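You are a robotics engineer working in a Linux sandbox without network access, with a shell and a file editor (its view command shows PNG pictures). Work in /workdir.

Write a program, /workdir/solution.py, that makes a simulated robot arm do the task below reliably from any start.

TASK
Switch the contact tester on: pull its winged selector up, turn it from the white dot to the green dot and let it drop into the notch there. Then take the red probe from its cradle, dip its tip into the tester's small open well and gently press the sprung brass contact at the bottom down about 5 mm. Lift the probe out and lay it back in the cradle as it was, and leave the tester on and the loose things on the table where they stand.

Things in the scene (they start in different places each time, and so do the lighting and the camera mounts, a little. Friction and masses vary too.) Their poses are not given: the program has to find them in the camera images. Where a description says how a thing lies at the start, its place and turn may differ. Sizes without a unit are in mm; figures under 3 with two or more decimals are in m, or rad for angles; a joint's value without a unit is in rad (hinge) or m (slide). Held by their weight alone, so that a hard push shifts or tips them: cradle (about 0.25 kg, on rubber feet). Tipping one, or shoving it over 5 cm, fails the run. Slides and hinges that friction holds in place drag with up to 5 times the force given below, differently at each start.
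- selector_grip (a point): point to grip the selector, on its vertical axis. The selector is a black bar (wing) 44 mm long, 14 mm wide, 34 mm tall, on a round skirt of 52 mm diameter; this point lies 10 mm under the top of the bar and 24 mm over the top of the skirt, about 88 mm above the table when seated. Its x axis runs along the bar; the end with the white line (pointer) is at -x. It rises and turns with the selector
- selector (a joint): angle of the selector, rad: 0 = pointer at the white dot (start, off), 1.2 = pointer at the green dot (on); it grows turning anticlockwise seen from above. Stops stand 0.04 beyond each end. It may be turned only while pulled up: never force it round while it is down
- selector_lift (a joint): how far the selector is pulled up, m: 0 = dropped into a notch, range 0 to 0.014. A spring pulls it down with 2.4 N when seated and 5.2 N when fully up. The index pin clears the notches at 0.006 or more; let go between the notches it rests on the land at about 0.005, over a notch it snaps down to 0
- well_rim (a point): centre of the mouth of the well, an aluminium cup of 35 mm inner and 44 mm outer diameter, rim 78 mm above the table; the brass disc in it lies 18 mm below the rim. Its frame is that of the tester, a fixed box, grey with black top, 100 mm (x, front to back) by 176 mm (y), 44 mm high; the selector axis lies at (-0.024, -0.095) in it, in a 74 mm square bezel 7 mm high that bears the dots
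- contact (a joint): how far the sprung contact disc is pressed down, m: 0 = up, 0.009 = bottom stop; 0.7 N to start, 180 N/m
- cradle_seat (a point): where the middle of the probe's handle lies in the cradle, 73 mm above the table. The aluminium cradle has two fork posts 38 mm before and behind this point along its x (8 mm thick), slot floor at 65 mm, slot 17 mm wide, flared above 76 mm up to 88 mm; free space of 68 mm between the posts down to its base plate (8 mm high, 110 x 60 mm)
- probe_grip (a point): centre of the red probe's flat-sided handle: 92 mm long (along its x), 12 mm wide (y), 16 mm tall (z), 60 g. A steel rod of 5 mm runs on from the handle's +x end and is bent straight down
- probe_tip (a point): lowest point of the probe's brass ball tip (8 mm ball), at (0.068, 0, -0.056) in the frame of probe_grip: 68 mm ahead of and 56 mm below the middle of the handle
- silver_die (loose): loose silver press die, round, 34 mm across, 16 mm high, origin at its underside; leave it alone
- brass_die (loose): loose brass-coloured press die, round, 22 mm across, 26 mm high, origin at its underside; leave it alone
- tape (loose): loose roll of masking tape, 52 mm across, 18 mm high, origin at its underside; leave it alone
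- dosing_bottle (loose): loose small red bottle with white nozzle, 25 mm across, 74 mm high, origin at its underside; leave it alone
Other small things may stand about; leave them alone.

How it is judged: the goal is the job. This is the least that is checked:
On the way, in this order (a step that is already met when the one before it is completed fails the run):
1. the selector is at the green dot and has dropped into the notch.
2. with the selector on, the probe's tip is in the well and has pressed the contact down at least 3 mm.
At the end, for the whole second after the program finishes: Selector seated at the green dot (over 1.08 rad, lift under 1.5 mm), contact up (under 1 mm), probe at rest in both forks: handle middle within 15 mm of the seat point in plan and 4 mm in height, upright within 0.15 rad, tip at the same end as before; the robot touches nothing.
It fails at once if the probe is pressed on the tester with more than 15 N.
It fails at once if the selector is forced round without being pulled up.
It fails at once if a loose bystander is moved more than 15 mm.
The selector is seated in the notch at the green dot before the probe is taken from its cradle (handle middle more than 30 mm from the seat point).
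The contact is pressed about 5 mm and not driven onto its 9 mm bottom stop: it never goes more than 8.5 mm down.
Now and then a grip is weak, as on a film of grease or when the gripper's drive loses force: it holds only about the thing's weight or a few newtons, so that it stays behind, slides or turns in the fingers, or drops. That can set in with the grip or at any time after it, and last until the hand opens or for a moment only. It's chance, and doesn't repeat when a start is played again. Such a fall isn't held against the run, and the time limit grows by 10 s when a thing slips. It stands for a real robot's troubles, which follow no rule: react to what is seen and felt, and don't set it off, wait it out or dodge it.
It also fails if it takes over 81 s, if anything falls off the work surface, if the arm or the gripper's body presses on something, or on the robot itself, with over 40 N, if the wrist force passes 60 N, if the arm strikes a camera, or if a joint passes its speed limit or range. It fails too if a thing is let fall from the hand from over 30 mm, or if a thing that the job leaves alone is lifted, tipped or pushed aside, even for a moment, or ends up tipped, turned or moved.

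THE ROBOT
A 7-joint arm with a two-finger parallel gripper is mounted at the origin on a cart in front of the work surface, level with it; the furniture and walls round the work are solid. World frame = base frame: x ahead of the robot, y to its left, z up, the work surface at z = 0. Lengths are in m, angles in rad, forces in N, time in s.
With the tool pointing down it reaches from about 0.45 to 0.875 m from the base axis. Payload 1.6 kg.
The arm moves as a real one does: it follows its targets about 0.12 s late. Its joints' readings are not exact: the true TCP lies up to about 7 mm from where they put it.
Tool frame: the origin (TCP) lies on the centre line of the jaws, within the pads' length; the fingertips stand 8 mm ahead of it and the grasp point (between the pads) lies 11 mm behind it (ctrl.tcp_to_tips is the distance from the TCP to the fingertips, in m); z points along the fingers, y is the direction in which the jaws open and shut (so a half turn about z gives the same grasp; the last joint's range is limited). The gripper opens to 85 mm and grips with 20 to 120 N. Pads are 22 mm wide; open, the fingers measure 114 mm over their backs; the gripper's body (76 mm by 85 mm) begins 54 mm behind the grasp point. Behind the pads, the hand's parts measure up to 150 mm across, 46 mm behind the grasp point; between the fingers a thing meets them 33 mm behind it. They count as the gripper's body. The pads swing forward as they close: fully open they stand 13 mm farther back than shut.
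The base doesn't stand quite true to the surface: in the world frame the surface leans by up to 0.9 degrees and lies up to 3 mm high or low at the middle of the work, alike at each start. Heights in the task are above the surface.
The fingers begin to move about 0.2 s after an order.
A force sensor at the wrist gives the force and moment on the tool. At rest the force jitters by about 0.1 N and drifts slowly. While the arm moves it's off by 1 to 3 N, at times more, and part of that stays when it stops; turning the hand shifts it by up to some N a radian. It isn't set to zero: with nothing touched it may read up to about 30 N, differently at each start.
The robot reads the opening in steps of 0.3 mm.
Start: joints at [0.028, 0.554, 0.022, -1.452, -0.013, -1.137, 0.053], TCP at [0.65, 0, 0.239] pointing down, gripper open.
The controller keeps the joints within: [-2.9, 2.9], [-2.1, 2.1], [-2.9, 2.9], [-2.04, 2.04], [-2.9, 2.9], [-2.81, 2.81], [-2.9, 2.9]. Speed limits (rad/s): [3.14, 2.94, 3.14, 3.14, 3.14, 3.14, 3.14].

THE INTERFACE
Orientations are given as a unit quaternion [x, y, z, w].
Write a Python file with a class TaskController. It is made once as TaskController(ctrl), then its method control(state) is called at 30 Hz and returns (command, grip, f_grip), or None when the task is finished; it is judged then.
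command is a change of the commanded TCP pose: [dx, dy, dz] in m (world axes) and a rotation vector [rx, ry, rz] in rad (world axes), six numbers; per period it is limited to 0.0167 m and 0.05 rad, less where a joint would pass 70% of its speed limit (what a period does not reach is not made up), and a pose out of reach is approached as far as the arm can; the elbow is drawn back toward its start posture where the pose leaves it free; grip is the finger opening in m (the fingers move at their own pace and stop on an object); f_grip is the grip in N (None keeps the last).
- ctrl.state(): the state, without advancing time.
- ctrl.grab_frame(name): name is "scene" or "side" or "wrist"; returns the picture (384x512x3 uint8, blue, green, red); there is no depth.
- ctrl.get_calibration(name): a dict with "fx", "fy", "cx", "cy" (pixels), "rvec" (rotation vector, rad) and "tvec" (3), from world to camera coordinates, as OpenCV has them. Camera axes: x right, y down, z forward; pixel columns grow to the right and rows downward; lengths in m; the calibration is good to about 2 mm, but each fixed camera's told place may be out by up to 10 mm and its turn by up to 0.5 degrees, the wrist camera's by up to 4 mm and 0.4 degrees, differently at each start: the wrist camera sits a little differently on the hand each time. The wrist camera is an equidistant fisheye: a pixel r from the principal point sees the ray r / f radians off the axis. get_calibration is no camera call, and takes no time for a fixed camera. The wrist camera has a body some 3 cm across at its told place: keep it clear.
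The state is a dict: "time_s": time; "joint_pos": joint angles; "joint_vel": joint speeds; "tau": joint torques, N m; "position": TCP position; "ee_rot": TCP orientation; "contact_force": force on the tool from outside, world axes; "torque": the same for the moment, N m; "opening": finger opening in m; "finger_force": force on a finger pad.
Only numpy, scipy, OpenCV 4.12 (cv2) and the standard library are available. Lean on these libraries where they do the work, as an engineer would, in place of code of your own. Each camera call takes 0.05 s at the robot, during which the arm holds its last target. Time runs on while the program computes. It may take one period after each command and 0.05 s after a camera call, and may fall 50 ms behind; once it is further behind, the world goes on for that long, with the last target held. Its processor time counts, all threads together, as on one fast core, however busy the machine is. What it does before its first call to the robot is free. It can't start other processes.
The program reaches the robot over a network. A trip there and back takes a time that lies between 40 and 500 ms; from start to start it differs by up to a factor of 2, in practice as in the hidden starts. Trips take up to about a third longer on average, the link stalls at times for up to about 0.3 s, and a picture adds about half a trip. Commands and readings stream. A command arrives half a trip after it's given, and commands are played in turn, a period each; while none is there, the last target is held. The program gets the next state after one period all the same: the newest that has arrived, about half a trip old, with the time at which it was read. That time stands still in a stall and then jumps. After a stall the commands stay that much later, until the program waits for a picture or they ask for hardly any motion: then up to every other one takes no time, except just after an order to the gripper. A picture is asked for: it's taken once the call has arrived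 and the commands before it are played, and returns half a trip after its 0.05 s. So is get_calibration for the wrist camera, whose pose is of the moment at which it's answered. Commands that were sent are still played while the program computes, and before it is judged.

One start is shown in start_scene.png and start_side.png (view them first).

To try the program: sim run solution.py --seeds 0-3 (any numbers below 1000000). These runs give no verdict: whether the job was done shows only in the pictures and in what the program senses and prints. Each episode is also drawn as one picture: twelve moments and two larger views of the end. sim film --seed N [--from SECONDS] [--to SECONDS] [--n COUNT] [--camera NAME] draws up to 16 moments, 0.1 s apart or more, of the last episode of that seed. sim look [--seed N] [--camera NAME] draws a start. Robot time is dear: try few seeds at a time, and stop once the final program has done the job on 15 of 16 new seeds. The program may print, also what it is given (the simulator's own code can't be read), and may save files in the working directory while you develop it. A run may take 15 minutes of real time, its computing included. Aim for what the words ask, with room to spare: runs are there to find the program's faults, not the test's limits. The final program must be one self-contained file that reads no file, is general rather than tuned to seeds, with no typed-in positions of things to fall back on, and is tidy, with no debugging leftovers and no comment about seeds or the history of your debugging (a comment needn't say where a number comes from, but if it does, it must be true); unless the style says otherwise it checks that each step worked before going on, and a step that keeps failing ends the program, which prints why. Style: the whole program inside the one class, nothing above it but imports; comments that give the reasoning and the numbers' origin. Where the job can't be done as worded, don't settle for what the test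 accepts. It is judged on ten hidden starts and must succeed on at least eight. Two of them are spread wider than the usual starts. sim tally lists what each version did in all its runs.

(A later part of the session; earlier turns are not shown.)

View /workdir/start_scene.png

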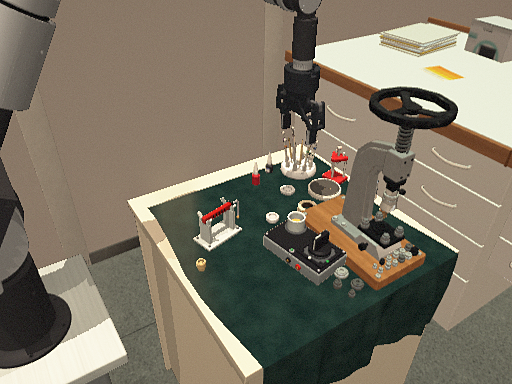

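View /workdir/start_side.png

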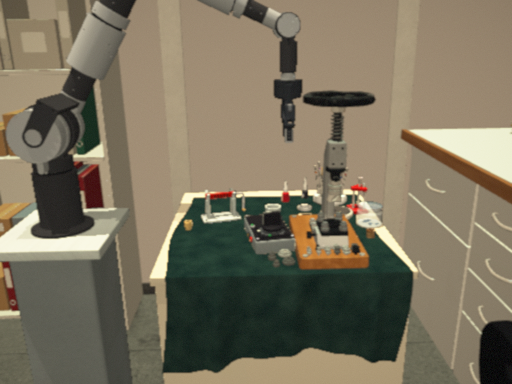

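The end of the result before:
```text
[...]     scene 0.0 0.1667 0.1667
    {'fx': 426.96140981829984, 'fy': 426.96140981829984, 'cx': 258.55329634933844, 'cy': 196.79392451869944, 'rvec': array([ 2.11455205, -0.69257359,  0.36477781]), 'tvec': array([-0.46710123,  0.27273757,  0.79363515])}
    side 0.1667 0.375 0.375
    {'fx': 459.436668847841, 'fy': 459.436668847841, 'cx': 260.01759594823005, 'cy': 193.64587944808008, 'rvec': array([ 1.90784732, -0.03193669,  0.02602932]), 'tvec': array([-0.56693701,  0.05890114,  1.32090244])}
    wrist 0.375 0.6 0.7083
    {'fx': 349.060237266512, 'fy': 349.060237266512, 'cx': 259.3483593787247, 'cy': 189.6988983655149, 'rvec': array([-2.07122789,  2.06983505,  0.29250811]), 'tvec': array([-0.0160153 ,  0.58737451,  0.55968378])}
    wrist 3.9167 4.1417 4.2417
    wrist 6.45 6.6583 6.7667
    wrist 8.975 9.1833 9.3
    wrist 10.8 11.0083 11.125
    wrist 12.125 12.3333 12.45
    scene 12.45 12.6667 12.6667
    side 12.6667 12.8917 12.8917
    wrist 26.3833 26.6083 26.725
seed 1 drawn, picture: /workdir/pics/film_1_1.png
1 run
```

```bash
cd /workdir; cat > dev/v1.py <<'E'
import pickle,numpy as np,cv2
from scipy.spatial.transform import Rotation as R
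np.set_printoptions(precision=4,suppress=True,linewidth=200)
log,pics=pickle.load(open('data/survey0.pkl','rb'))
W=[]
for n,im,cal,st in pics:
    Rc=R.from_rotvec(cal['rvec']).inv(); C=-Rc.apply(cal['tvec'])
    if n=='wrist':
        Rt=R.from_quat(st['ee_rot']); print(n,C,Rt.inv().apply(C-st['position']),(Rt.inv()*Rc).as_euler('xyz',degrees=True),st['opening']); W.append(cv2.resize(im,None,fx=2,fy=2,interpolation=cv2.INTER_CUBIC))
    else: print(n,C)
cv2.imwrite('m.png',np.vstack([np.hstack(W[1:3]),np.hstack([W[3],W[5]])]))
for i,(st,p) in enumerate(log):
    if i%4==0: print(i,round(st['time_s'],3),st['position'],(st['position']-p)*1000 if p is not None else '',st['contact_force'],st['torque'],st['opening'],st['finger_force'])
E
python3 dev/v1.py
```

View /workdir/m.png

View /workdir/pics/film_1_1.png

```text
scene [ 0.0838 -0.6603  0.6924]
side [ 0.5223 -1.2461  0.494 ]
wrist [ 0.7196 -0.0153  0.3747] [ 0.07    0.0154 -0.1359] [-16.0491   0.0258  89.9632] 0.085514
wrist [ 0.5701 -0.0154  0.3861] [ 0.07    0.0154 -0.1359] [-16.0477   0.0257  89.9655] 0.08500800000000001
wrist [0.5505 0.1146 0.3363] [ 0.07    0.0154 -0.1359] [-16.0513   0.0254  89.9676] 0.08500800000000001
wrist [ 0.5504 -0.1154  0.3363] [ 0.07    0.0154 -0.1359] [-16.0493   0.0251  89.9636] 0.08500800000000001
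wrist [ 0.5505 -0.1154  0.3363] [ 0.0699  0.0154 -0.1359] [-16.0512   0.024   89.9682] 0.013915000000000002
wrist [ 0.5505 -0.1154  0.3363] [ 0.0699  0.0154 -0.1359] [-16.0495   0.0254  89.9677] 0.0
scene [ 0.0838 -0.6603  0.6924]
side [ 0.5223 -1.2461  0.494 ]
wrist [ 0.5203 -0.0404  0.3363] [ 0.07    0.0154 -0.1359] [-16.0493   0.026   89.9649] 0.0
0 0.0 [0.6495 0.0001 0.2389]  [ 1.3003 -8.2349 -3.7425] [-0.0193  0.0404 -0.121 ] 0.085514 0.0
4 0.842 [0.6495 0.     0.2389] [ 0.0196 -0.0248  0.0491] [ 1.4856 -8.257  -3.5393] [-0.0209  0.0386 -0.1466] 0.085514 0.0
8 0.983 [0.6495 0.     0.2389] [ 0.0054 -0.0275  0.0255] [ 1.1807 -8.1419 -3.8066] [-0.0294  0.0476 -0.1111] 0.085514 0.0
12 1.117 [0.6495 0.     0.2389] [ 0.0188 -0.0112  0.014 ] [ 1.3946 -8.2162 -3.709 ] [-0.0182  0.0542 -0.1349] 0.08500800000000001 0.0
16 1.25 [0.6495 0.     0.2389] [ 0.0078 -0.0107  0.015 ] [ 1.3939 -8.4558 -3.571 ] [-0.0331  0.0534 -0.1159] 0.08500800000000001 0.0
20 1.383 [0.6495 0.0001 0.2389] [-0.0062  0.0191  0.0006] [ 1.2995 -8.1128 -3.7961] [-0.0168  0.0352 -0.1295] 0.08500800000000001 0.0
24 1.517 [0.6495 0.     0.2389] [-0.0085 -0.0259  0.011 ] [ 1.0549 -8.1024 -3.7706] [-0.0287  0.0546 -0.1281] 0.08500800000000001 0.0
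28 1.65 [0.6495 0.0001 0.2389] [0.0037 0.02   0.0211] [ 1.3038 -8.1175 -3.6439] [-0.0315  0.0695 -0.1171] 0.08500800000000001 0.0
32 1.783 [0.6495 0.     0.2389] [ 0.1195 -0.013   0.021 ] [ 1.3408 -8.2512 -3.8544] [-0.0305  0.0583 -0.1156] 0.08500800000000001 0.0
36 1.917 [0.6495 0.     0.2389] [ 2.8976 -0.0017 -0.1942] [ 1.1028 -8.1704 -3.9594] [-0.0378  0.051  -0.1234] 0.08500800000000001 0.0
40 2.05 [0.6491 0.     0.2392] [11.0184 -0.0074 -0.5443] [ 1.5867 -7.9109 -3.432 ] [-0.0125  0.0447 -0.1248] 0.08500800000000001 0.0
44 2.183 [ 0.6446 -0.0004  0.2391] [21.6576 -0.4511 -1.7336] [ 1.9591 -7.7374 -4.2425] [-0.0273  0.0215 -0.1274] 0.08500800000000001 0.0
48 2.317 [ 0.6335 -0.0006  0.2399] [31.487  -0.5947 -2.4752] [ 2.3745 -7.7919 -3.4973] [-0.0209  0.0276 -0.1233] 0.08500800000000001 0.0
52 2.45 [ 0.6164 -0.0004  0.2416] [38.5036 -0.3846 -2.5781] [ 1.6914 -8.6123 -3.5948] [-0.025   0.0428 -0.1277] 0.08500800000000001 0.0
56 2.583 [ 0.5944 -0.0003  0.2436] [41.118  -0.3118 -2.461 ] [ 1.7486 -7.4314 -3.7841] [-0.0175  0.0599 -0.123 ] 0.08500800000000001 0.0
60 2.717 [ 0.57   -0.0003  0.2457] [38.605  -0.281  -1.9534] [ 1.6516 -8.6733 -3.3815] [-0.014   0.0465 -0.1257] 0.08500800000000001 0.0
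64 2.85 [ 0.5462 -0.0003  0.2478] [31.5368 -0.292  -1.0804] [ 1.7323 -8.2451 -3.5306] [-0.0269  0.086  -0.1173] 0.08500800000000001 0.0
68 2.983 [ 0.5258 -0.0003  0.2496] [21.4144 -0.2578 -0.0259] [ 0.6664 -8.0825 -3.9107] [-0.0225  0.0785 -0.1373] 0.08500800000000001 0.0
72 3.117 [ 0.5113 -0.0002  0.2508] [10.9424 -0.1621  0.8038] [ 1.5524 -8.2999 -3.5625] [-0.0204  0.0802 -0.1317] 0.08500800000000001 0.0
76 3.25 [ 0.5035 -0.0001  0.2508] [ 3.4778 -0.0901  0.8434] [ 1.6237 -7.775  -4.1446] [-0.023   0.0812 -0.1137] 0.08500800000000001 0.0
80 3.375 [ 0.501  -0.0001  0.2505] [ 1.0215 -0.0519  0.4791] [ 1.0512 -7.9907 -3.7484] [-0.0243  0.0617 -0.1223] 0.08500800000000001 0.0
84 3.517 [ 0.5007 -0.0001  0.2503] [ 0.7035 -0.0503  0.3354] [ 1.2954 -8.0428 -3.7609] [-0.0222  0.0533 -0.1293] 0.08500800000000001 0.0
88 3.642 [ 0.5006 -0.0001  0.2504] [ 0.5638 -0.0942  0.3929] [ 1.7003 -7.9161 -3.8329] [-0.03    0.0599 -0.1272] 0.08500800000000001 0.0
92 3.775 [ 0.5004 -0.0001  0.2504] [ 0.4345 -0.069   0.4224] [ 1.4833 -8.0698 -3.6186] [-0.0268  0.0657 -0.1229] 0.08500800000000001 0.0
96 3.917 [ 0.5003 -0.0001  0.2505] [ 0.3042 -0.0525  0.4594] [ 1.3692 -7.7119 -3.7265] [-0.0137  0.0433 -0.1261] 0.08500800000000001 0.0
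100 4.383 [ 0.5002 -0.0001  0.2502] [ 0.3129 -0.8483  0.511 ] [ 1.5153 -7.8754 -3.8409] [-0.0318  0.0533 -0.1146] 0.08500800000000001 0.0
104 4.517 [0.5004 0.     0.2503] [ 1.2068 -5.4804  2.4358] [ 1.5319 -8.1403 -3.8527] [-0.0319  0.0562 -0.1153] 0.08500800000000001 0.0
108 4.65 [0.5008 0.0019 0.2501] [  3.205  -13.9023   6.1884] [ 1.7998 -8.866  -3.2468] [-0.0381  0.0384 -0.1368] 0.08500800000000001 0.0
112 4.783 [0.4998 0.008  0.2476] [  4.6277 -23.7513   9.8022] [ 1.5483 -8.6021 -3.8019] [-0.0631  0.0488 -0.1291] 0.08500800000000001 0.0
116 4.917 [0.4974 0.0204 0.2426] [  5.3548 -31.2028  12.4157] [ 1.2769 -8.4067 -4.0528] [-0.0464  0.0653 -0.127 ] 0.08500800000000001 0.0
120 5.05 [0.4947 0.0385 0.2358] [  5.9169 -34.6368  13.883 ] [ 0.6233 -8.5322 -3.7214] [-0.031   0.0501 -0.1169] 0.08500800000000001 0.0
124 5.183 [0.4914 0.0592 0.2278] [  5.8499 -34.4369  13.8444] [ 1.4124 -8.2365 -3.0257] [-0.0395  0.0535 -0.1263] 0.08500800000000001 0.0
128 5.317 [0.4881 0.0806 0.2196] [  5.0988 -30.0402  12.1964] [ 0.9143 -8.3343 -3.2316] [-0.0198  0.0573 -0.1206] 0.08500800000000001 0.0
132 5.442 [0.4851 0.0991 0.2125] [  3.9893 -23.3359   9.6063] [ 1.6582 -8.018  -3.8982] [-0.0019  0.0642 -0.1218] 0.08500800000000001 0.0
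136 5.583 [0.4826 0.1154 0.2061] [  2.3829 -13.118    5.5252] [ 1.4353 -7.7192 -3.8797] [-0.0102  0.045  -0.1198] 0.08500800000000001 0.0
140 5.717 [0.4811 0.125  0.2023] [ 1.1427 -5.0249  2.3034] [ 1.0158 -7.9397 -4.2396] [-0.0066  0.0578 -0.1203] 0.08500800000000001 0.0
144 5.85 [0.4805 0.1296 0.2007] [ 0.5336 -0.3706  0.6846] [ 1.3158 -8.0122 -3.8395] [ 0.0072  0.0547 -0.1201] 0.08500800000000001 0.0
148 5.983 [0.4804 0.1301 0.2004] [0.4041 0.1273 0.4041] [ 0.8473 -8.3095 -3.6776] [-0.0296  0.0615 -0.1258] 0.08500800000000001 0.0
152 6.117 [0.4802 0.1295 0.2003] [ 0.1934 -0.5241  0.3147] [ 1.3174 -8.0505 -3.7376] [-0.0299  0.0591 -0.1219] 0.08500800000000001 0.0
156 6.25 [0.4799 0.1295 0.2001] [-0.1156 -0.4962  0.0739] [ 1.113  -7.9679 -3.6371] [-0.023   0.0658 -0.1192] 0.08500800000000001 0.0
160 6.383 [0.4802 0.1297 0.2002] [ 0.188  -0.2886  0.2045] [ 1.0353 -8.0213 -3.8906] [-0.018   0.0542 -0.1238] 0.08500800000000001 0.0
164 6.833 [0.4805 0.13   0.2004] [0.5445 0.1798 0.3741] [ 1.2747 -8.2103 -3.7967] [-0.0304  0.0602 -0.1209] 0.08500800000000001 0.0
168 6.975 [0.4806 0.13   0.2004] [0.5794 4.4321 0.4107] [ 1.0221 -8.1148 -3.6909] [-0.0088  0.0539 -0.1207] 0.08500800000000001 0.0
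172 7.108 [0.4806 0.1292 0.2005] [ 0.5902 16.7674  0.4899] [ 1.2532 -7.5835 -3.4741] [-0.0251  0.0427 -0.137 ] 0.08500800000000001 0.0
176 7.242 [0.4808 0.1233 0.2002] [ 0.8093 34.2889  0.1817] [ 1.3537 -7.6912 -4.3359] [ 0.0292  0.0496 -0.1351] 0.08500800000000001 0.0
180 7.367 [0.4805 0.1075 0.1998] [ 0.5158 50.4782 -0.1614] [ 0.6611 -7.8223 -3.2002] [-0.0028  0.0419 -0.1088] 0.08500800000000001 0.0
184 7.508 [0.4807 0.0795 0.2002] [ 0.6947 59.7164  0.1875] [ 1.1337 -8.4972 -3.164 ] [ 0.0304  0.0559 -0.1083] 0.08500800000000001 0.0
188 7.633 [0.4808 0.0478 0.2003] [ 0.8166 65.8197  0.3441] [ 0.8284 -7.8844 -3.7511] [-0.0098  0.0623 -0.112 ] 0.08500800000000001 0.0
192 7.775 [0.4809 0.0078 0.2006] [ 0.8575 59.4928  0.6142] [ 1.5886 -8.5873 -2.9326] [-0.0243  0.0318 -0.1292] 0.08500800000000001 0.0
196 7.908 [ 0.4801 -0.0292  0.2008] [ 0.0967 48.323   0.7768] [ 1.0058 -8.6145 -3.1312] [-0.0508  0.0677 -0.1277] 0.08500800000000001 0.0
200 8.042 [ 0.4802 -0.0608  0.2007] [ 0.196  32.4421  0.7241] [ 0.6288 -8.3731 -4.1677] [-0.0677  0.0621 -0.1358] 0.08500800000000001 0.0
204 8.175 [ 0.48   -0.0836  0.2005] [ 0.0034 15.772   0.5375] [ 1.2592 -8.5932 -3.5144] [-0.0685  0.0609 -0.1225] 0.08500800000000001 0.0
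208 8.308 [ 0.4801 -0.096   0.2005] [0.0787 4.0419 0.4539] [ 0.9926 -8.2045 -3.4243] [-0.0614  0.0641 -0.1149] 0.08500800000000001 0.0
212 8.433 [ 0.4803 -0.0994  0.2004] [0.3073 0.5931 0.3881] [ 1.4136 -7.8952 -3.8812] [-0.0467  0.0582 -0.1215] 0.08500800000000001 0.0
216 8.575 [ 0.4805 -0.0996  0.2005] [0.4583 0.408  0.4785] [ 1.1758 -8.1662 -3.8222] [-0.0239  0.0494 -0.1171] 0.08500800000000001 0.0
220 8.708 [ 0.4805 -0.0996  0.2005] [0.523  0.4092 0.5408] [ 1.2396 -8.1828 -3.7953] [-0.0084  0.0529 -0.1251] 0.08500800000000001 0.0
224 8.842 [ 0.4806 -0.0996  0.2005] [0.561  0.4097 0.477 ] [ 1.2964 -8.0214 -3.5709] [-0.0253  0.0701 -0.1128] 0.08500800000000001 0.0
228 8.975 [ 0.4805 -0.0998  0.2004] [0.4866 0.1732 0.3915] [ 0.9684 -7.9636 -3.8479] [-0.0183  0.0539 -0.1416] 0.08500800000000001 0.0
232 9.433 [ 0.4805 -0.1     0.2004] [ 0.4688 -0.0202  0.3851] [ 1.4484 -7.9325 -3.761 ] [-0.0196  0.046  -0.131 ] 0.08500800000000001 0.0
236 9.567 [ 0.4805 -0.1     0.2004] [ 0.4926 -0.0155  0.409 ] [ 1.3611 -8.25   -3.6711] [-0.0403  0.0491 -0.1229] 0.08500800000000001 0.0
240 9.7 [ 0.4805 -0.1     0.2004] [ 0.4914 -0.0252  0.3943] [ 1.1603 -8.0109 -3.6897] [-0.0315  0.0559 -0.1134] 0.07387600000000001 0.0
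244 9.833 [ 0.4805 -0.1     0.2004] [ 0.4945 -0.0142  0.3888] [ 1.3631 -7.9732 -3.714 ] [-0.0338  0.0479 -0.1204] 0.054901000000000005 0.0
248 9.967 [ 0.4805 -0.1     0.2004] [ 0.4828 -0.0029  0.3994] [ 1.2253 -8.074  -3.7221] [-0.0223  0.0478 -0.1275] 0.034408 0.0
252 10.1 [ 0.4805 -0.1     0.2004] [ 0.4943 -0.0284  0.4089] [ 1.0272 -7.8969 -3.9241] [-0.02    0.0436 -0.1226] 0.014421000000000002 0.0
256 10.225 [ 0.4805 -0.1     0.2004] [ 0.4895 -0.0313  0.3993] [ 1.2421 -8.0231 -3.7119] [-0.0076  0.0517 -0.1147] 0.013915000000000002 0.0
260 10.358 [ 0.4805 -0.1     0.2004] [ 0.4758 -0.0141  0.4045] [ 1.117  -7.9013 -3.7315] [-0.0413  0.0559 -0.1271] 0.013915000000000002 0.0
264 10.492 [ 0.4805 -0.1     0.2004] [ 0.4995 -0.0246  0.4129] [ 1.0294 -8.0319 -3.846 ] [-0.0333  0.0452 -0.1146] 0.013915000000000002 0.0
268 10.625 [ 0.4805 -0.1     0.2004] [ 0.4815 -0.0366  0.3976] [ 1.2131 -8.0426 -3.6723] [-0.0243  0.0507 -0.1048] 0.013915000000000002 0.0
272 10.767 [ 0.4805 -0.1     0.2004] [ 0.4934 -0.012   0.4002] [ 1.4411 -8.2207 -3.7507] [-0.0307  0.0507 -0.1224] 0.013915000000000002 0.0
276 11.225 [ 0.4805 -0.1     0.2004] [ 0.46   -0.0045  0.3922] [ 1.2189 -8.2117 -3.7319] [-0.029  0.061 -0.121] 0.013915000000000002 0.0
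280 11.358 [ 0.4805 -0.1     0.2004] [ 0.4779 -0.0003  0.3901] [ 1.3274 -8.0177 -3.41  ] [-0.0228  0.0616 -0.1238] 0.013915000000000002 0.0
284 11.483 [ 0.4805 -0.1     0.2004] [ 0.4837 -0.0047  0.4073] [ 1.3044 -8.1276 -3.5534] [-0.0205  0.0626 -0.1196] 0.008096 0.0
288 11.625 [ 0.4805 -0.1     0.2004] [0.4983 0.005  0.4051] [ 1.2635 -8.0655 -3.8679] [-0.0164  0.0623 -0.1148] 0.0 0.0
292 11.75 [ 0.4805 -0.1     0.2004] [ 0.4944 -0.0249  0.4068] [ 1.4265 -7.7963 -3.6052] [-0.0102  0.0613 -0.1207] 0.0 0.0
296 11.892 [ 0.4805 -0.1     0.2004] [ 0.4826 -0.0364  0.3992] [ 1.5551 -8.1203 -3.7101] [-0.0319  0.05   -0.1427] 0.0 0.0
300 12.017 [ 0.4805 -0.1     0.2004] [ 0.4807 -0.0149  0.4017] [ 1.2718 -8.0333 -3.568 ] [-0.013   0.0462 -0.1147] 0.0 0.0
304 12.925 [ 0.4805 -0.1     0.2004] [ 0.489  -0.0038  0.4027] [ 1.2942 -8.2636 -3.5998] [-0.0301  0.0503 -0.1124] 0.0 0.0
308 13.058 [ 0.4805 -0.1     0.2004] [ 0.4914 -0.0188  1.2466] [ 1.088  -8.2132 -3.6008] [-0.01    0.0351 -0.1153] 0.0 0.0
312 13.183 [ 0.4805 -0.1     0.2003] [0.4717 0.0022 3.0802] [ 1.3277 -7.9395 -3.5969] [-0.0237  0.0462 -0.1119] 0.0 0.0
316 13.325 [ 0.481  -0.1001  0.1995] [ 1.0286 -0.1393  3.4551] [ 1.7658 -7.8493 -3.6915] [-0.0175  0.0488 -0.1089] 0.0 0.0
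320 13.458 [ 0.4809 -0.1002  0.1975] [ 0.8691 -0.231   1.5409] [ 1.5658 -8.1217 -3.5852] [-0.0255  0.045  -0.1118] 0.0 0.0
324 13.592 [ 0.4805 -0.1003  0.1965] [ 0.5234 -0.2947  0.5166] [ 1.6419 -8.2549 -3.4506] [-0.0314  0.0595 -0.1176] 0.0 0.0
328 13.717 [ 0.4805 -0.1003  0.1964] [ 0.4943 -0.2987  0.4328] [ 1.0421 -8.2808 -3.7374] [-0.0397  0.0516 -0.1311] 0.0 0.0
332 13.85 [ 0.4804 -0.1003  0.1964] [ 0.4433 -0.2704  0.3812] [ 1.4287 -7.9676 -3.7863] [-0.0152  0.0524 -0.1166] 0.0 0.0
336 13.983 [ 0.4804 -0.1003  0.1964] [ 0.406  -0.2756  0.365 ] [ 1.5049 -7.965  -3.4716] [-0.0288  0.0508 -0.1276] 0.0 0.0
340 14.125 [ 0.4804 -0.1002  0.1963] [ 0.4008 -0.2411  0.3301] [ 1.674  -7.8571 -3.6234] [-0.0266  0.0439 -0.1094] 0.0 0.0
344 14.258 [ 0.4804 -0.1002  0.1963] [ 0.3823 -0.2464  0.3209] [ 1.4301 -8.3043 -3.6927] [-0.0301  0.0547 -0.1153] 0.0 0.0
348 14.392 [ 0.4804 -0.1002  0.1963] [ 0.3907 -0.2412  0.3241] [ 1.6286 -7.9818 -3.8133] [-0.0199  0.0457 -0.1304] 0.0 0.0
352 14.517 [ 0.4804 -0.1003  0.1963] [ 0.3956 -0.2634  0.8024] [ 1.3838 -7.9834 -3.6676] [-0.044   0.0527 -0.1263] 0.0 0.0
356 14.65 [ 0.4804 -0.1003  0.1963] [ 0.407  -0.2552  2.5448] [ 1.4611 -8.3426 -3.5508] [-0.0284  0.0526 -0.1136] 0.0 0.0
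360 14.783 [ 0.4805 -0.1003  0.1959] [ 0.5326 -0.278   3.6873] [ 1.5016 -8.2664 -3.3803] [-0.0289  0.0461 -0.1193] 0.0 0.0
364 14.917 [ 0.4805 -0.1002  0.1941] [ 0.4578 -0.1815  2.1161] [ 1.2436 -7.8664 -3.642 ] [-0.027   0.064  -0.1189] 0.0 0.0
368 15.05 [ 0.4804 -0.0999  0.1926] [0.4345 0.1271 0.595 ] [ 1.1168 -7.9387 -3.7703] [-0.018   0.0465 -0.1215] 0.0 0.0
372 15.183 [ 0.4805 -0.0999  0.1924] [0.4869 0.0605 0.3979] [ 1.3247 -8.399  -3.7653] [-0.0362  0.0542 -0.1133] 0.0 0.0
376 15.317 [ 0.4805 -0.1001  0.1924] [ 0.4512 -0.0832  0.3943] [ 1.5126 -8.0505 -3.8486] [-0.0345  0.0525 -0.1136] 0.0 0.0
380 15.45 [ 0.4805 -0.1001  0.1924] [ 0.4669 -0.1258  0.3991] [ 1.4359 -8.5344 -3.6861] [-0.0293  0.0443 -0.1256] 0.0 0.0
384 15.583 [ 0.4805 -0.1001  0.1924] [ 0.4722 -0.1097  0.4138] [ 1.1775 -8.6668 -3.6619] [-0.0295  0.0428 -0.1311] 0.0 0.0
388 15.725 [ 0.4805 -0.1001  0.1924] [ 0.4716 -0.105   0.4156] [ 1.4803 -8.4779 -3.6552] [-0.0221  0.0553 -0.1192] 0.0 0.0
392 15.85 [ 0.4804 -0.1001  0.1924] [ 0.4467 -0.1171  0.3827] [ 1.514  -8.1261 -3.4276] [-0.0329  0.0509 -0.1326] 0.0 0.0
396 15.992 [ 0.4805 -0.1001  0.1924] [ 0.4579 -0.1021  0.6325] [ 1.5216 -8.437  -3.7368] [-0.031   0.035  -0.1307] 0.0 0.0
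400 16.125 [ 0.4805 -0.1001  0.1924] [ 0.4826 -0.107   2.1499] [ 1.2277 -8.1255 -3.6797] [-0.0263  0.0464 -0.1178] 0.0 0.0
404 16.25 [ 0.4806 -0.1     0.192 ] [ 0.5891 -0.0065  3.5247] [ 1.2718 -8.1581 -3.6905] [-0.0285  0.0504 -0.1109] 0.0 0.0
408 16.392 [ 0.4806 -0.0999  0.1901] [0.5503 0.1292 2.1451] [ 1.3252 -8.061  -3.7269] [-0.0262  0.0633 -0.1341] 0.0 0.0
412 16.525 [ 0.4804 -0.0998  0.1886] [0.4173 0.1551 0.5554] [ 1.2768 -8.1707 -4.0902] [-0.0227  0.0438 -0.1372] 0.0 0.0
416 16.658 [ 0.4805 -0.1     0.1883] [0.4691 0.0094 0.3191] [ 1.4067 -7.9418 -3.7307] [-0.0297  0.0556 -0.1195] 0.0 0.0
420 16.783 [ 0.4805 -0.1     0.1883] [ 0.4637 -0.0362  0.3111] [ 1.0568 -8.1774 -3.645 ] [-0.0178  0.0472 -0.1154] 0.0 0.0
424 16.925 [ 0.4805 -0.1     0.1883] [ 0.4669 -0.0343  0.3199] [ 1.1557 -8.0793 -3.6991] [-0.0121  0.0579 -0.1241] 0.0 0.0
428 17.05 [ 0.4805 -0.1     0.1883] [ 0.4638 -0.0327  0.3205] [ 1.2859 -8.1689 -3.449 ] [-0.0212  0.0439 -0.1214] 0.0 0.0
432 17.192 [ 0.4805 -0.1     0.1883] [ 0.4796 -0.0456  0.3289] [ 1.2366 -8.0049 -3.699 ] [-0.0339  0.0483 -0.1266] 0.0 0.0
436 17.317 [ 0.4805 -0.1     0.1883] [ 0.458  -0.0275  0.3003] [ 1.2887 -8.0539 -3.4231] [-0.0237  0.0623 -0.1233] 0.0 0.0
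440 17.458 [ 0.4805 -0.1     0.1883] [ 0.4722 -0.0425  0.3179] [ 1.3653 -8.2203 -3.4424] [-0.0437  0.0461 -0.1309] 0.0 0.0
444 17.592 [ 0.4805 -0.1     0.1883] [ 0.4739 -0.0343  0.3378] [ 1.4171 -8.0625 -3.5347] [-0.0327  0.0626 -0.1399] 0.0 0.0
448 17.717 [ 0.4805 -0.1001  0.1883] [ 0.484  -0.0511  0.4298] [ 1.3482 -8.0934 -3.6238] [-0.0126  0.0583 -0.1275] 0.0 0.0
452 17.858 [ 0.4805 -0.1001  0.1883] [ 0.4661 -0.052   0.6041] [ 1.3254 -8.0214 -3.6302] [-0.0132  0.0453 -0.1266] 0.0 0.0
456 17.992 [ 0.4805 -0.1001  0.1883] [ 0.4822 -0.0619  0.8375] [ 1.2669 -8.0628 -3.7588] [-0.0214  0.0606 -0.1247] 0.0 0.0
460 18.125 [ 0.4805 -0.1001  0.1882] [ 0.4869 -0.0592  1.1546] [ 1.3247 -8.189  -3.5197] [-0.0069  0.0472 -0.1312] 0.0 0.0
464 18.258 [ 0.4805 -0.1     0.1881] [ 0.5463 -0.0361  1.564 ] [ 1.5394 -8.1259 -3.5343] [-0.0151  0.0513 -0.1192] 0.0 0.0
468 18.383 [ 0.4805 -0.1     0.1876] [ 0.5211 -0.0063  1.6994] [ 1.2093 -7.8508 -3.4064] [-0.0245  0.0548 -0.1297] 0.0 0.0
472 18.525 [ 0.4805 -0.1001  0.1868] [ 0.4819 -0.0509  1.6343] [ 1.1781 -8.0472 -3.3039] [-0.0372  0.056  -0.1192] 0.0 0.0
476 18.658 [ 0.4805 -0.1     0.1861] [0.4683 0.0128 1.6792] [ 1.3851 -8.2175 -3.5925] [-0.0241  0.0486 -0.1282] 0.0 0.0
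480 18.792 [ 0.4805 -0.1     0.1854] [ 0.4595 -0.02    1.7585] [ 1.2892 -8.1594 -3.658 ] [-0.0183  0.0455 -0.1292] 0.0 0.0
484 18.917 [ 0.4804 -0.1002  0.1846] [ 0.4222 -0.1705  1.8549] [ 1.3297 -8.516  -3.6046] [-0.029   0.0503 -0.1238] 0.0 0.0
488 19.058 [ 0.4805 -0.1001  0.1837] [ 0.4708 -0.0512  1.775 ] [ 1.3511 -8.2506 -3.7672] [-0.026   0.0515 -0.125 ] 0.0 0.0
492 19.192 [ 0.4805 -0.1001  0.1829] [ 0.4782 -0.0631  1.7541] [ 1.4496 -8.2701 -3.6141] [-0.0303  0.046  -0.123 ] 0.0 0.0
496 19.325 [ 0.4805 -0.1     0.1821] [ 0.4615 -0.0314  1.6681] [ 1.4395 -8.3975 -3.6946] [-0.0164  0.038  -0.1277] 0.0 0.0
500 19.458 [ 0.4805 -0.1     0.1814] [ 0.4933 -0.0276  1.5693] [ 1.7306 -8.3368 -3.6473] [-0.0141  0.0518 -0.129 ] 0.0 0.0
504 19.583 [ 0.4805 -0.1     0.1807] [ 0.4832 -0.0171  1.4414] [ 1.5085 -8.3611 -3.6191] [-0.0275  0.0632 -0.1381] 0.0 0.0
508 19.717 [ 0.4805 -0.1     0.18  ] [ 0.4615 -0.0268  1.2533] [ 1.0835 -8.1545 -3.5157] [-0.0276  0.0492 -0.123 ] 0.0 0.0
512 19.85 [ 0.4805 -0.1     0.1795] [ 0.4641 -0.0412  1.0922] [ 1.303  -8.3201 -3.6481] [-0.0335  0.0569 -0.1281] 0.0 0.0
516 19.992 [ 0.4805 -0.1     0.1791] [ 0.4929 -0.0265  0.8738] [ 1.3249 -8.3979 -3.729 ] [-0.0233  0.0434 -0.1205] 0.0 0.0
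520 20.117 [ 0.4805 -0.1001  0.1788] [ 0.4658 -0.0503  0.7208] [ 1.1906 -8.0636 -3.6179] [-0.0267  0.0513 -0.1174] 0.0 0.0
524 20.25 [ 0.4805 -0.1     0.1786] [ 0.476  -0.0307  0.5661] [ 1.4955 -8.3775 -3.6904] [-0.0305  0.0551 -0.1336] 0.0 0.0
528 20.392 [ 0.4805 -0.1     0.1785] [ 0.4804 -0.0307  0.462 ] [ 1.5067 -8.2973 -3.4541] [-0.0321  0.0422 -0.1334] 0.0 0.0
532 20.525 [ 0.4805 -0.1     0.1784] [ 0.4731 -0.0492  0.4134] [ 1.4788 -8.1992 -3.7495] [-0.0218  0.052  -0.1198] 0.0 0.0
536 20.65 [ 0.4805 -0.1     0.1784] [ 0.4871 -0.042   0.4123] [ 1.3386 -8.2412 -3.9555] [-0.0184  0.0505 -0.1203] 0.0 0.0
540 20.792 [ 0.4805 -0.1     0.1784] [ 0.4972 -0.0495  0.4257] [ 1.3654 -8.0121 -3.5999] [-0.0224  0.0506 -0.1412] 0.0 0.0
544 20.917 [ 0.4805 -0.1     0.1784] [ 0.4891 -0.024   0.4197] [ 1.1513 -8.2154 -3.8488] [-0.0218  0.0524 -0.1345] 0.0 0.0
548 21.058 [ 0.4805 -0.1     0.1784] [ 0.4876 -0.0448  0.4369] [ 1.2934 -8.2103 -3.5406] [-0.0333  0.0406 -0.1144] 0.0 0.0
552 21.192 [ 0.4805 -0.1     0.1784] [ 0.4815 -0.0298  0.398 ] [ 1.3648 -8.1159 -3.5229] [-0.023   0.0642 -0.1199] 0.0 0.0
556 21.317 [ 0.4805 -0.1     0.1784] [ 0.4724 -0.0451  0.4109] [ 1.0935 -8.5135 -3.4311] [-0.0098  0.0505 -0.1218] 0.0 0.0
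560 21.45 [ 0.4805 -0.1     0.1784] [ 0.4904 -0.0471  0.3753] [ 1.2691 -8.2414 -3.7231] [-0.0221  0.0532 -0.1137] 0.0 0.0
564 21.592 [ 0.4805 -0.1     0.1784] [ 0.493  -0.0233 -0.8416] [ 1.4921 -8.2328 -3.6362] [-0.0333  0.047  -0.1193] 0.0 0.0
568 21.725 [ 0.4805 -0.1     0.1784] [ 0.4976 -0.0493 -4.1827] [ 1.0701 -8.5566 -3.6657] [-0.0217  0.0458 -0.1299] 0.0 0.0
572 21.858 [ 0.4795 -0.0998  0.1791] [-0.5034  0.2277 -8.5094] [ 1.0555 -7.9701 -3.5058] [-0.031   0.0739 -0.1189] 0.0 0.0
576 21.992 [ 0.48   -0.0996  0.1836] [-0.0216  0.409  -9.4465] [ 1.2267 -8.2987 -3.7729] [-0.0227  0.0694 -0.1147] 0.0 0.0
580 22.125 [ 0.4804 -0.0999  0.1895] [ 0.4452  0.1074 -7.7845] [ 1.4905 -7.9606 -4.1875] [-0.0209  0.0454 -0.1305] 0.0 0.0
584 22.258 [ 0.4805 -0.1002  0.195 ] [ 0.491  -0.2446 -4.5766] [ 1.9247 -7.8402 -3.5936] [-0.041   0.052  -0.1277] 0.0 0.0
588 22.383 [ 0.4805 -0.1002  0.1985] [ 0.5371 -0.1872 -1.4754] [ 1.2847 -8.4752 -3.5307] [-0.0103  0.0452 -0.1186] 0.0 0.0
592 22.525 [ 0.4805 -0.1     0.2002] [ 0.528  -0.0262  0.1924] [ 1.1745 -8.4202 -3.5534] [-0.0113  0.0481 -0.1203] 0.0 0.0
596 22.658 [ 0.4804 -0.1     0.2003] [ 0.4333 -0.0033  0.3293] [ 1.3873 -8.0414 -3.6073] [-0.0226  0.0661 -0.1332] 0.0 0.0
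600 22.783 [ 0.4805 -0.1     0.2004] [0.4635 0.003  0.365 ] [ 1.2113 -8.1193 -3.5893] [-0.023   0.0588 -0.1279] 0.0 0.0
604 22.925 [ 0.4805 -0.1     0.2004] [ 0.4574 -0.0155  0.3597] [ 1.5346 -8.2455 -3.6746] [-0.0285  0.045  -0.1175] 0.0 0.0
608 23.05 [ 0.4805 -0.1     0.2004] [ 0.4655 -0.0173  0.3695] [ 1.3029 -7.8517 -3.8516] [-0.0163  0.0351 -0.1393] 0.0 0.0
612 23.192 [ 0.4804 -0.1     0.2004] [ 0.4497 -0.0397  0.3678] [ 1.3202 -8.0594 -3.6939] [-0.0122  0.0514 -0.113 ] 0.0 0.0
616 23.325 [ 0.4805 -0.1     0.2004] [ 0.478  -0.0326  0.3901] [ 1.1547 -8.0902 -3.808 ] [-0.02    0.032  -0.1066] 0.0 0.0
620 23.458 [ 0.4805 -0.1     0.2004] [ 0.4634 -0.0463  0.3858] [ 1.2473 -7.946  -3.7062] [-0.0317  0.0454 -0.1248] 0.0 0.0
624 23.583 [ 0.4805 -0.1     0.2004] [ 0.4683 -0.0392  0.3719] [ 1.1481 -7.8608 -3.7389] [-0.0322  0.0571 -0.1169] 0.0 0.0
628 23.725 [ 0.4805 -0.1001  0.2004] [ 0.4565 -0.1009  0.3973] [ 1.1157 -8.0652 -3.935 ] [-0.0129  0.0703 -0.1292] 0.0 0.0
632 23.858 [ 0.4807 -0.1     0.2008] [ 0.743  -0.0437  0.7507] [ 1.02   -7.9874 -3.6544] [-0.0273  0.0582 -0.1297] 0.0 0.0
636 23.992 [ 0.4813 -0.0997  0.201 ] [1.2625 0.3451 0.9921] [ 1.7297 -7.3093 -3.776 ] [-0.0392  0.0299 -0.1205] 0.0 0.0
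640 24.117 [ 0.481  -0.0997  0.2009] [0.9749 0.2867 0.9335] [ 1.5856 -8.0552 -3.8239] [-0.0326  0.0615 -0.1331] 0.0 0.0
644 24.258 [ 0.4808 -0.0997  0.201 ] [0.8161 0.2867 0.968 ] [ 1.8498 -8.0354 -3.2777] [-0.0495  0.0672 -0.1311] 0.0 0.0
648 24.383 [ 0.4808 -0.0997  0.201 ] [0.8306 0.3182 0.9665] [ 1.6354 -7.9137 -4.1942] [-0.0425  0.05   -0.1367] 0.0 0.0
652 24.517 [ 0.4808 -0.0997  0.201 ] [0.827  0.3072 0.9978] [ 2.5577 -7.3974 -4.3632] [-0.0595  0.0484 -0.1302] 0.0 0.0
656 24.658 [ 0.4808 -0.0997  0.201 ] [0.816  0.2735 0.9915] [ 1.7305 -7.0465 -4.3506] [-0.0555  0.0564 -0.1329] 0.0 0.0
660 24.792 [ 0.4808 -0.0997  0.201 ] [0.8265 0.2505 1.0269] [ 2.4234 -7.1362 -4.2168] [-0.0719  0.0403 -0.1191] 0.0 0.0
664 24.925 [ 0.4808 -0.0998  0.2011] [0.8217 0.209  1.0537] [ 1.9697 -6.8984 -4.0707] [-0.0753  0.0453 -0.1317] 0.0 0.0
668 25.058 [ 0.4808 -0.0998  0.201 ] [0.8226 0.2086 1.0315] [ 1.8203 -6.7132 -3.9528] [-0.0737  0.0313 -0.1076] 0.0 0.0
672 25.192 [ 0.4808 -0.0998  0.201 ] [0.8335 0.2074 1.0466] [ 2.3742 -7.0583 -3.7122] [-0.0959  0.0229 -0.0931] 0.0 0.0
676 25.317 [ 0.4808 -0.0998  0.201 ] [0.8271 0.1813 1.045 ] [ 2.2091 -6.6834 -3.5622] [-0.0906  0.0254 -0.1084] 0.0 0.0
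680 25.458 [ 0.4809 -0.1     0.2011] [0.9432 0.0403 1.0561] [ 1.8768 -6.7961 -3.8656] [-0.0922  0.0148 -0.1051] 0.0 0.0
684 25.592 [ 0.4803 -0.1007  0.2011] [ 0.3017 -0.7186  1.1356] [ 1.7997 -6.5328 -3.7176] [-0.0824  0.0329 -0.086 ] 0.0 0.0
688 25.717 [ 0.4796 -0.1005  0.2006] [-0.3622 -0.4772  0.6228] [ 1.9565 -6.4179 -3.9824] [-0.09    0.0315 -0.1098] 0.0 0.0
692 25.858 [ 0.48   -0.1002  0.2004] [ 0.0213 -0.1715  0.4054] [ 1.9799 -6.5014 -3.8814] [-0.0765  0.0187 -0.102 ] 0.0 0.0
696 25.992 [ 0.4803 -0.1001  0.2004] [ 0.275  -0.0659  0.3528] [ 2.0167 -6.6166 -3.5742] [-0.0803  0.0294 -0.0885] 0.0 0.0
700 26.117 [ 0.4804 -0.1     0.2004] [ 0.4242 -0.0342  0.4042] [ 2.1178 -6.678  -3.7508] [-0.0866  0.0131 -0.0957] 0.0 0.0
704 26.25 [ 0.4805 -0.1     0.2004] [ 0.5022 -0.0424  0.4007] [ 2.1453 -6.6155 -3.9549] [-0.0995  0.0192 -0.1014] 0.0 0.0
708 26.383 [ 0.4806 -0.1001  0.2004] [ 0.5615 -0.0669  0.393 ] [ 1.85   -6.5699 -3.5886] [-0.0833  0.0278 -0.0929] 0.0 0.0
```

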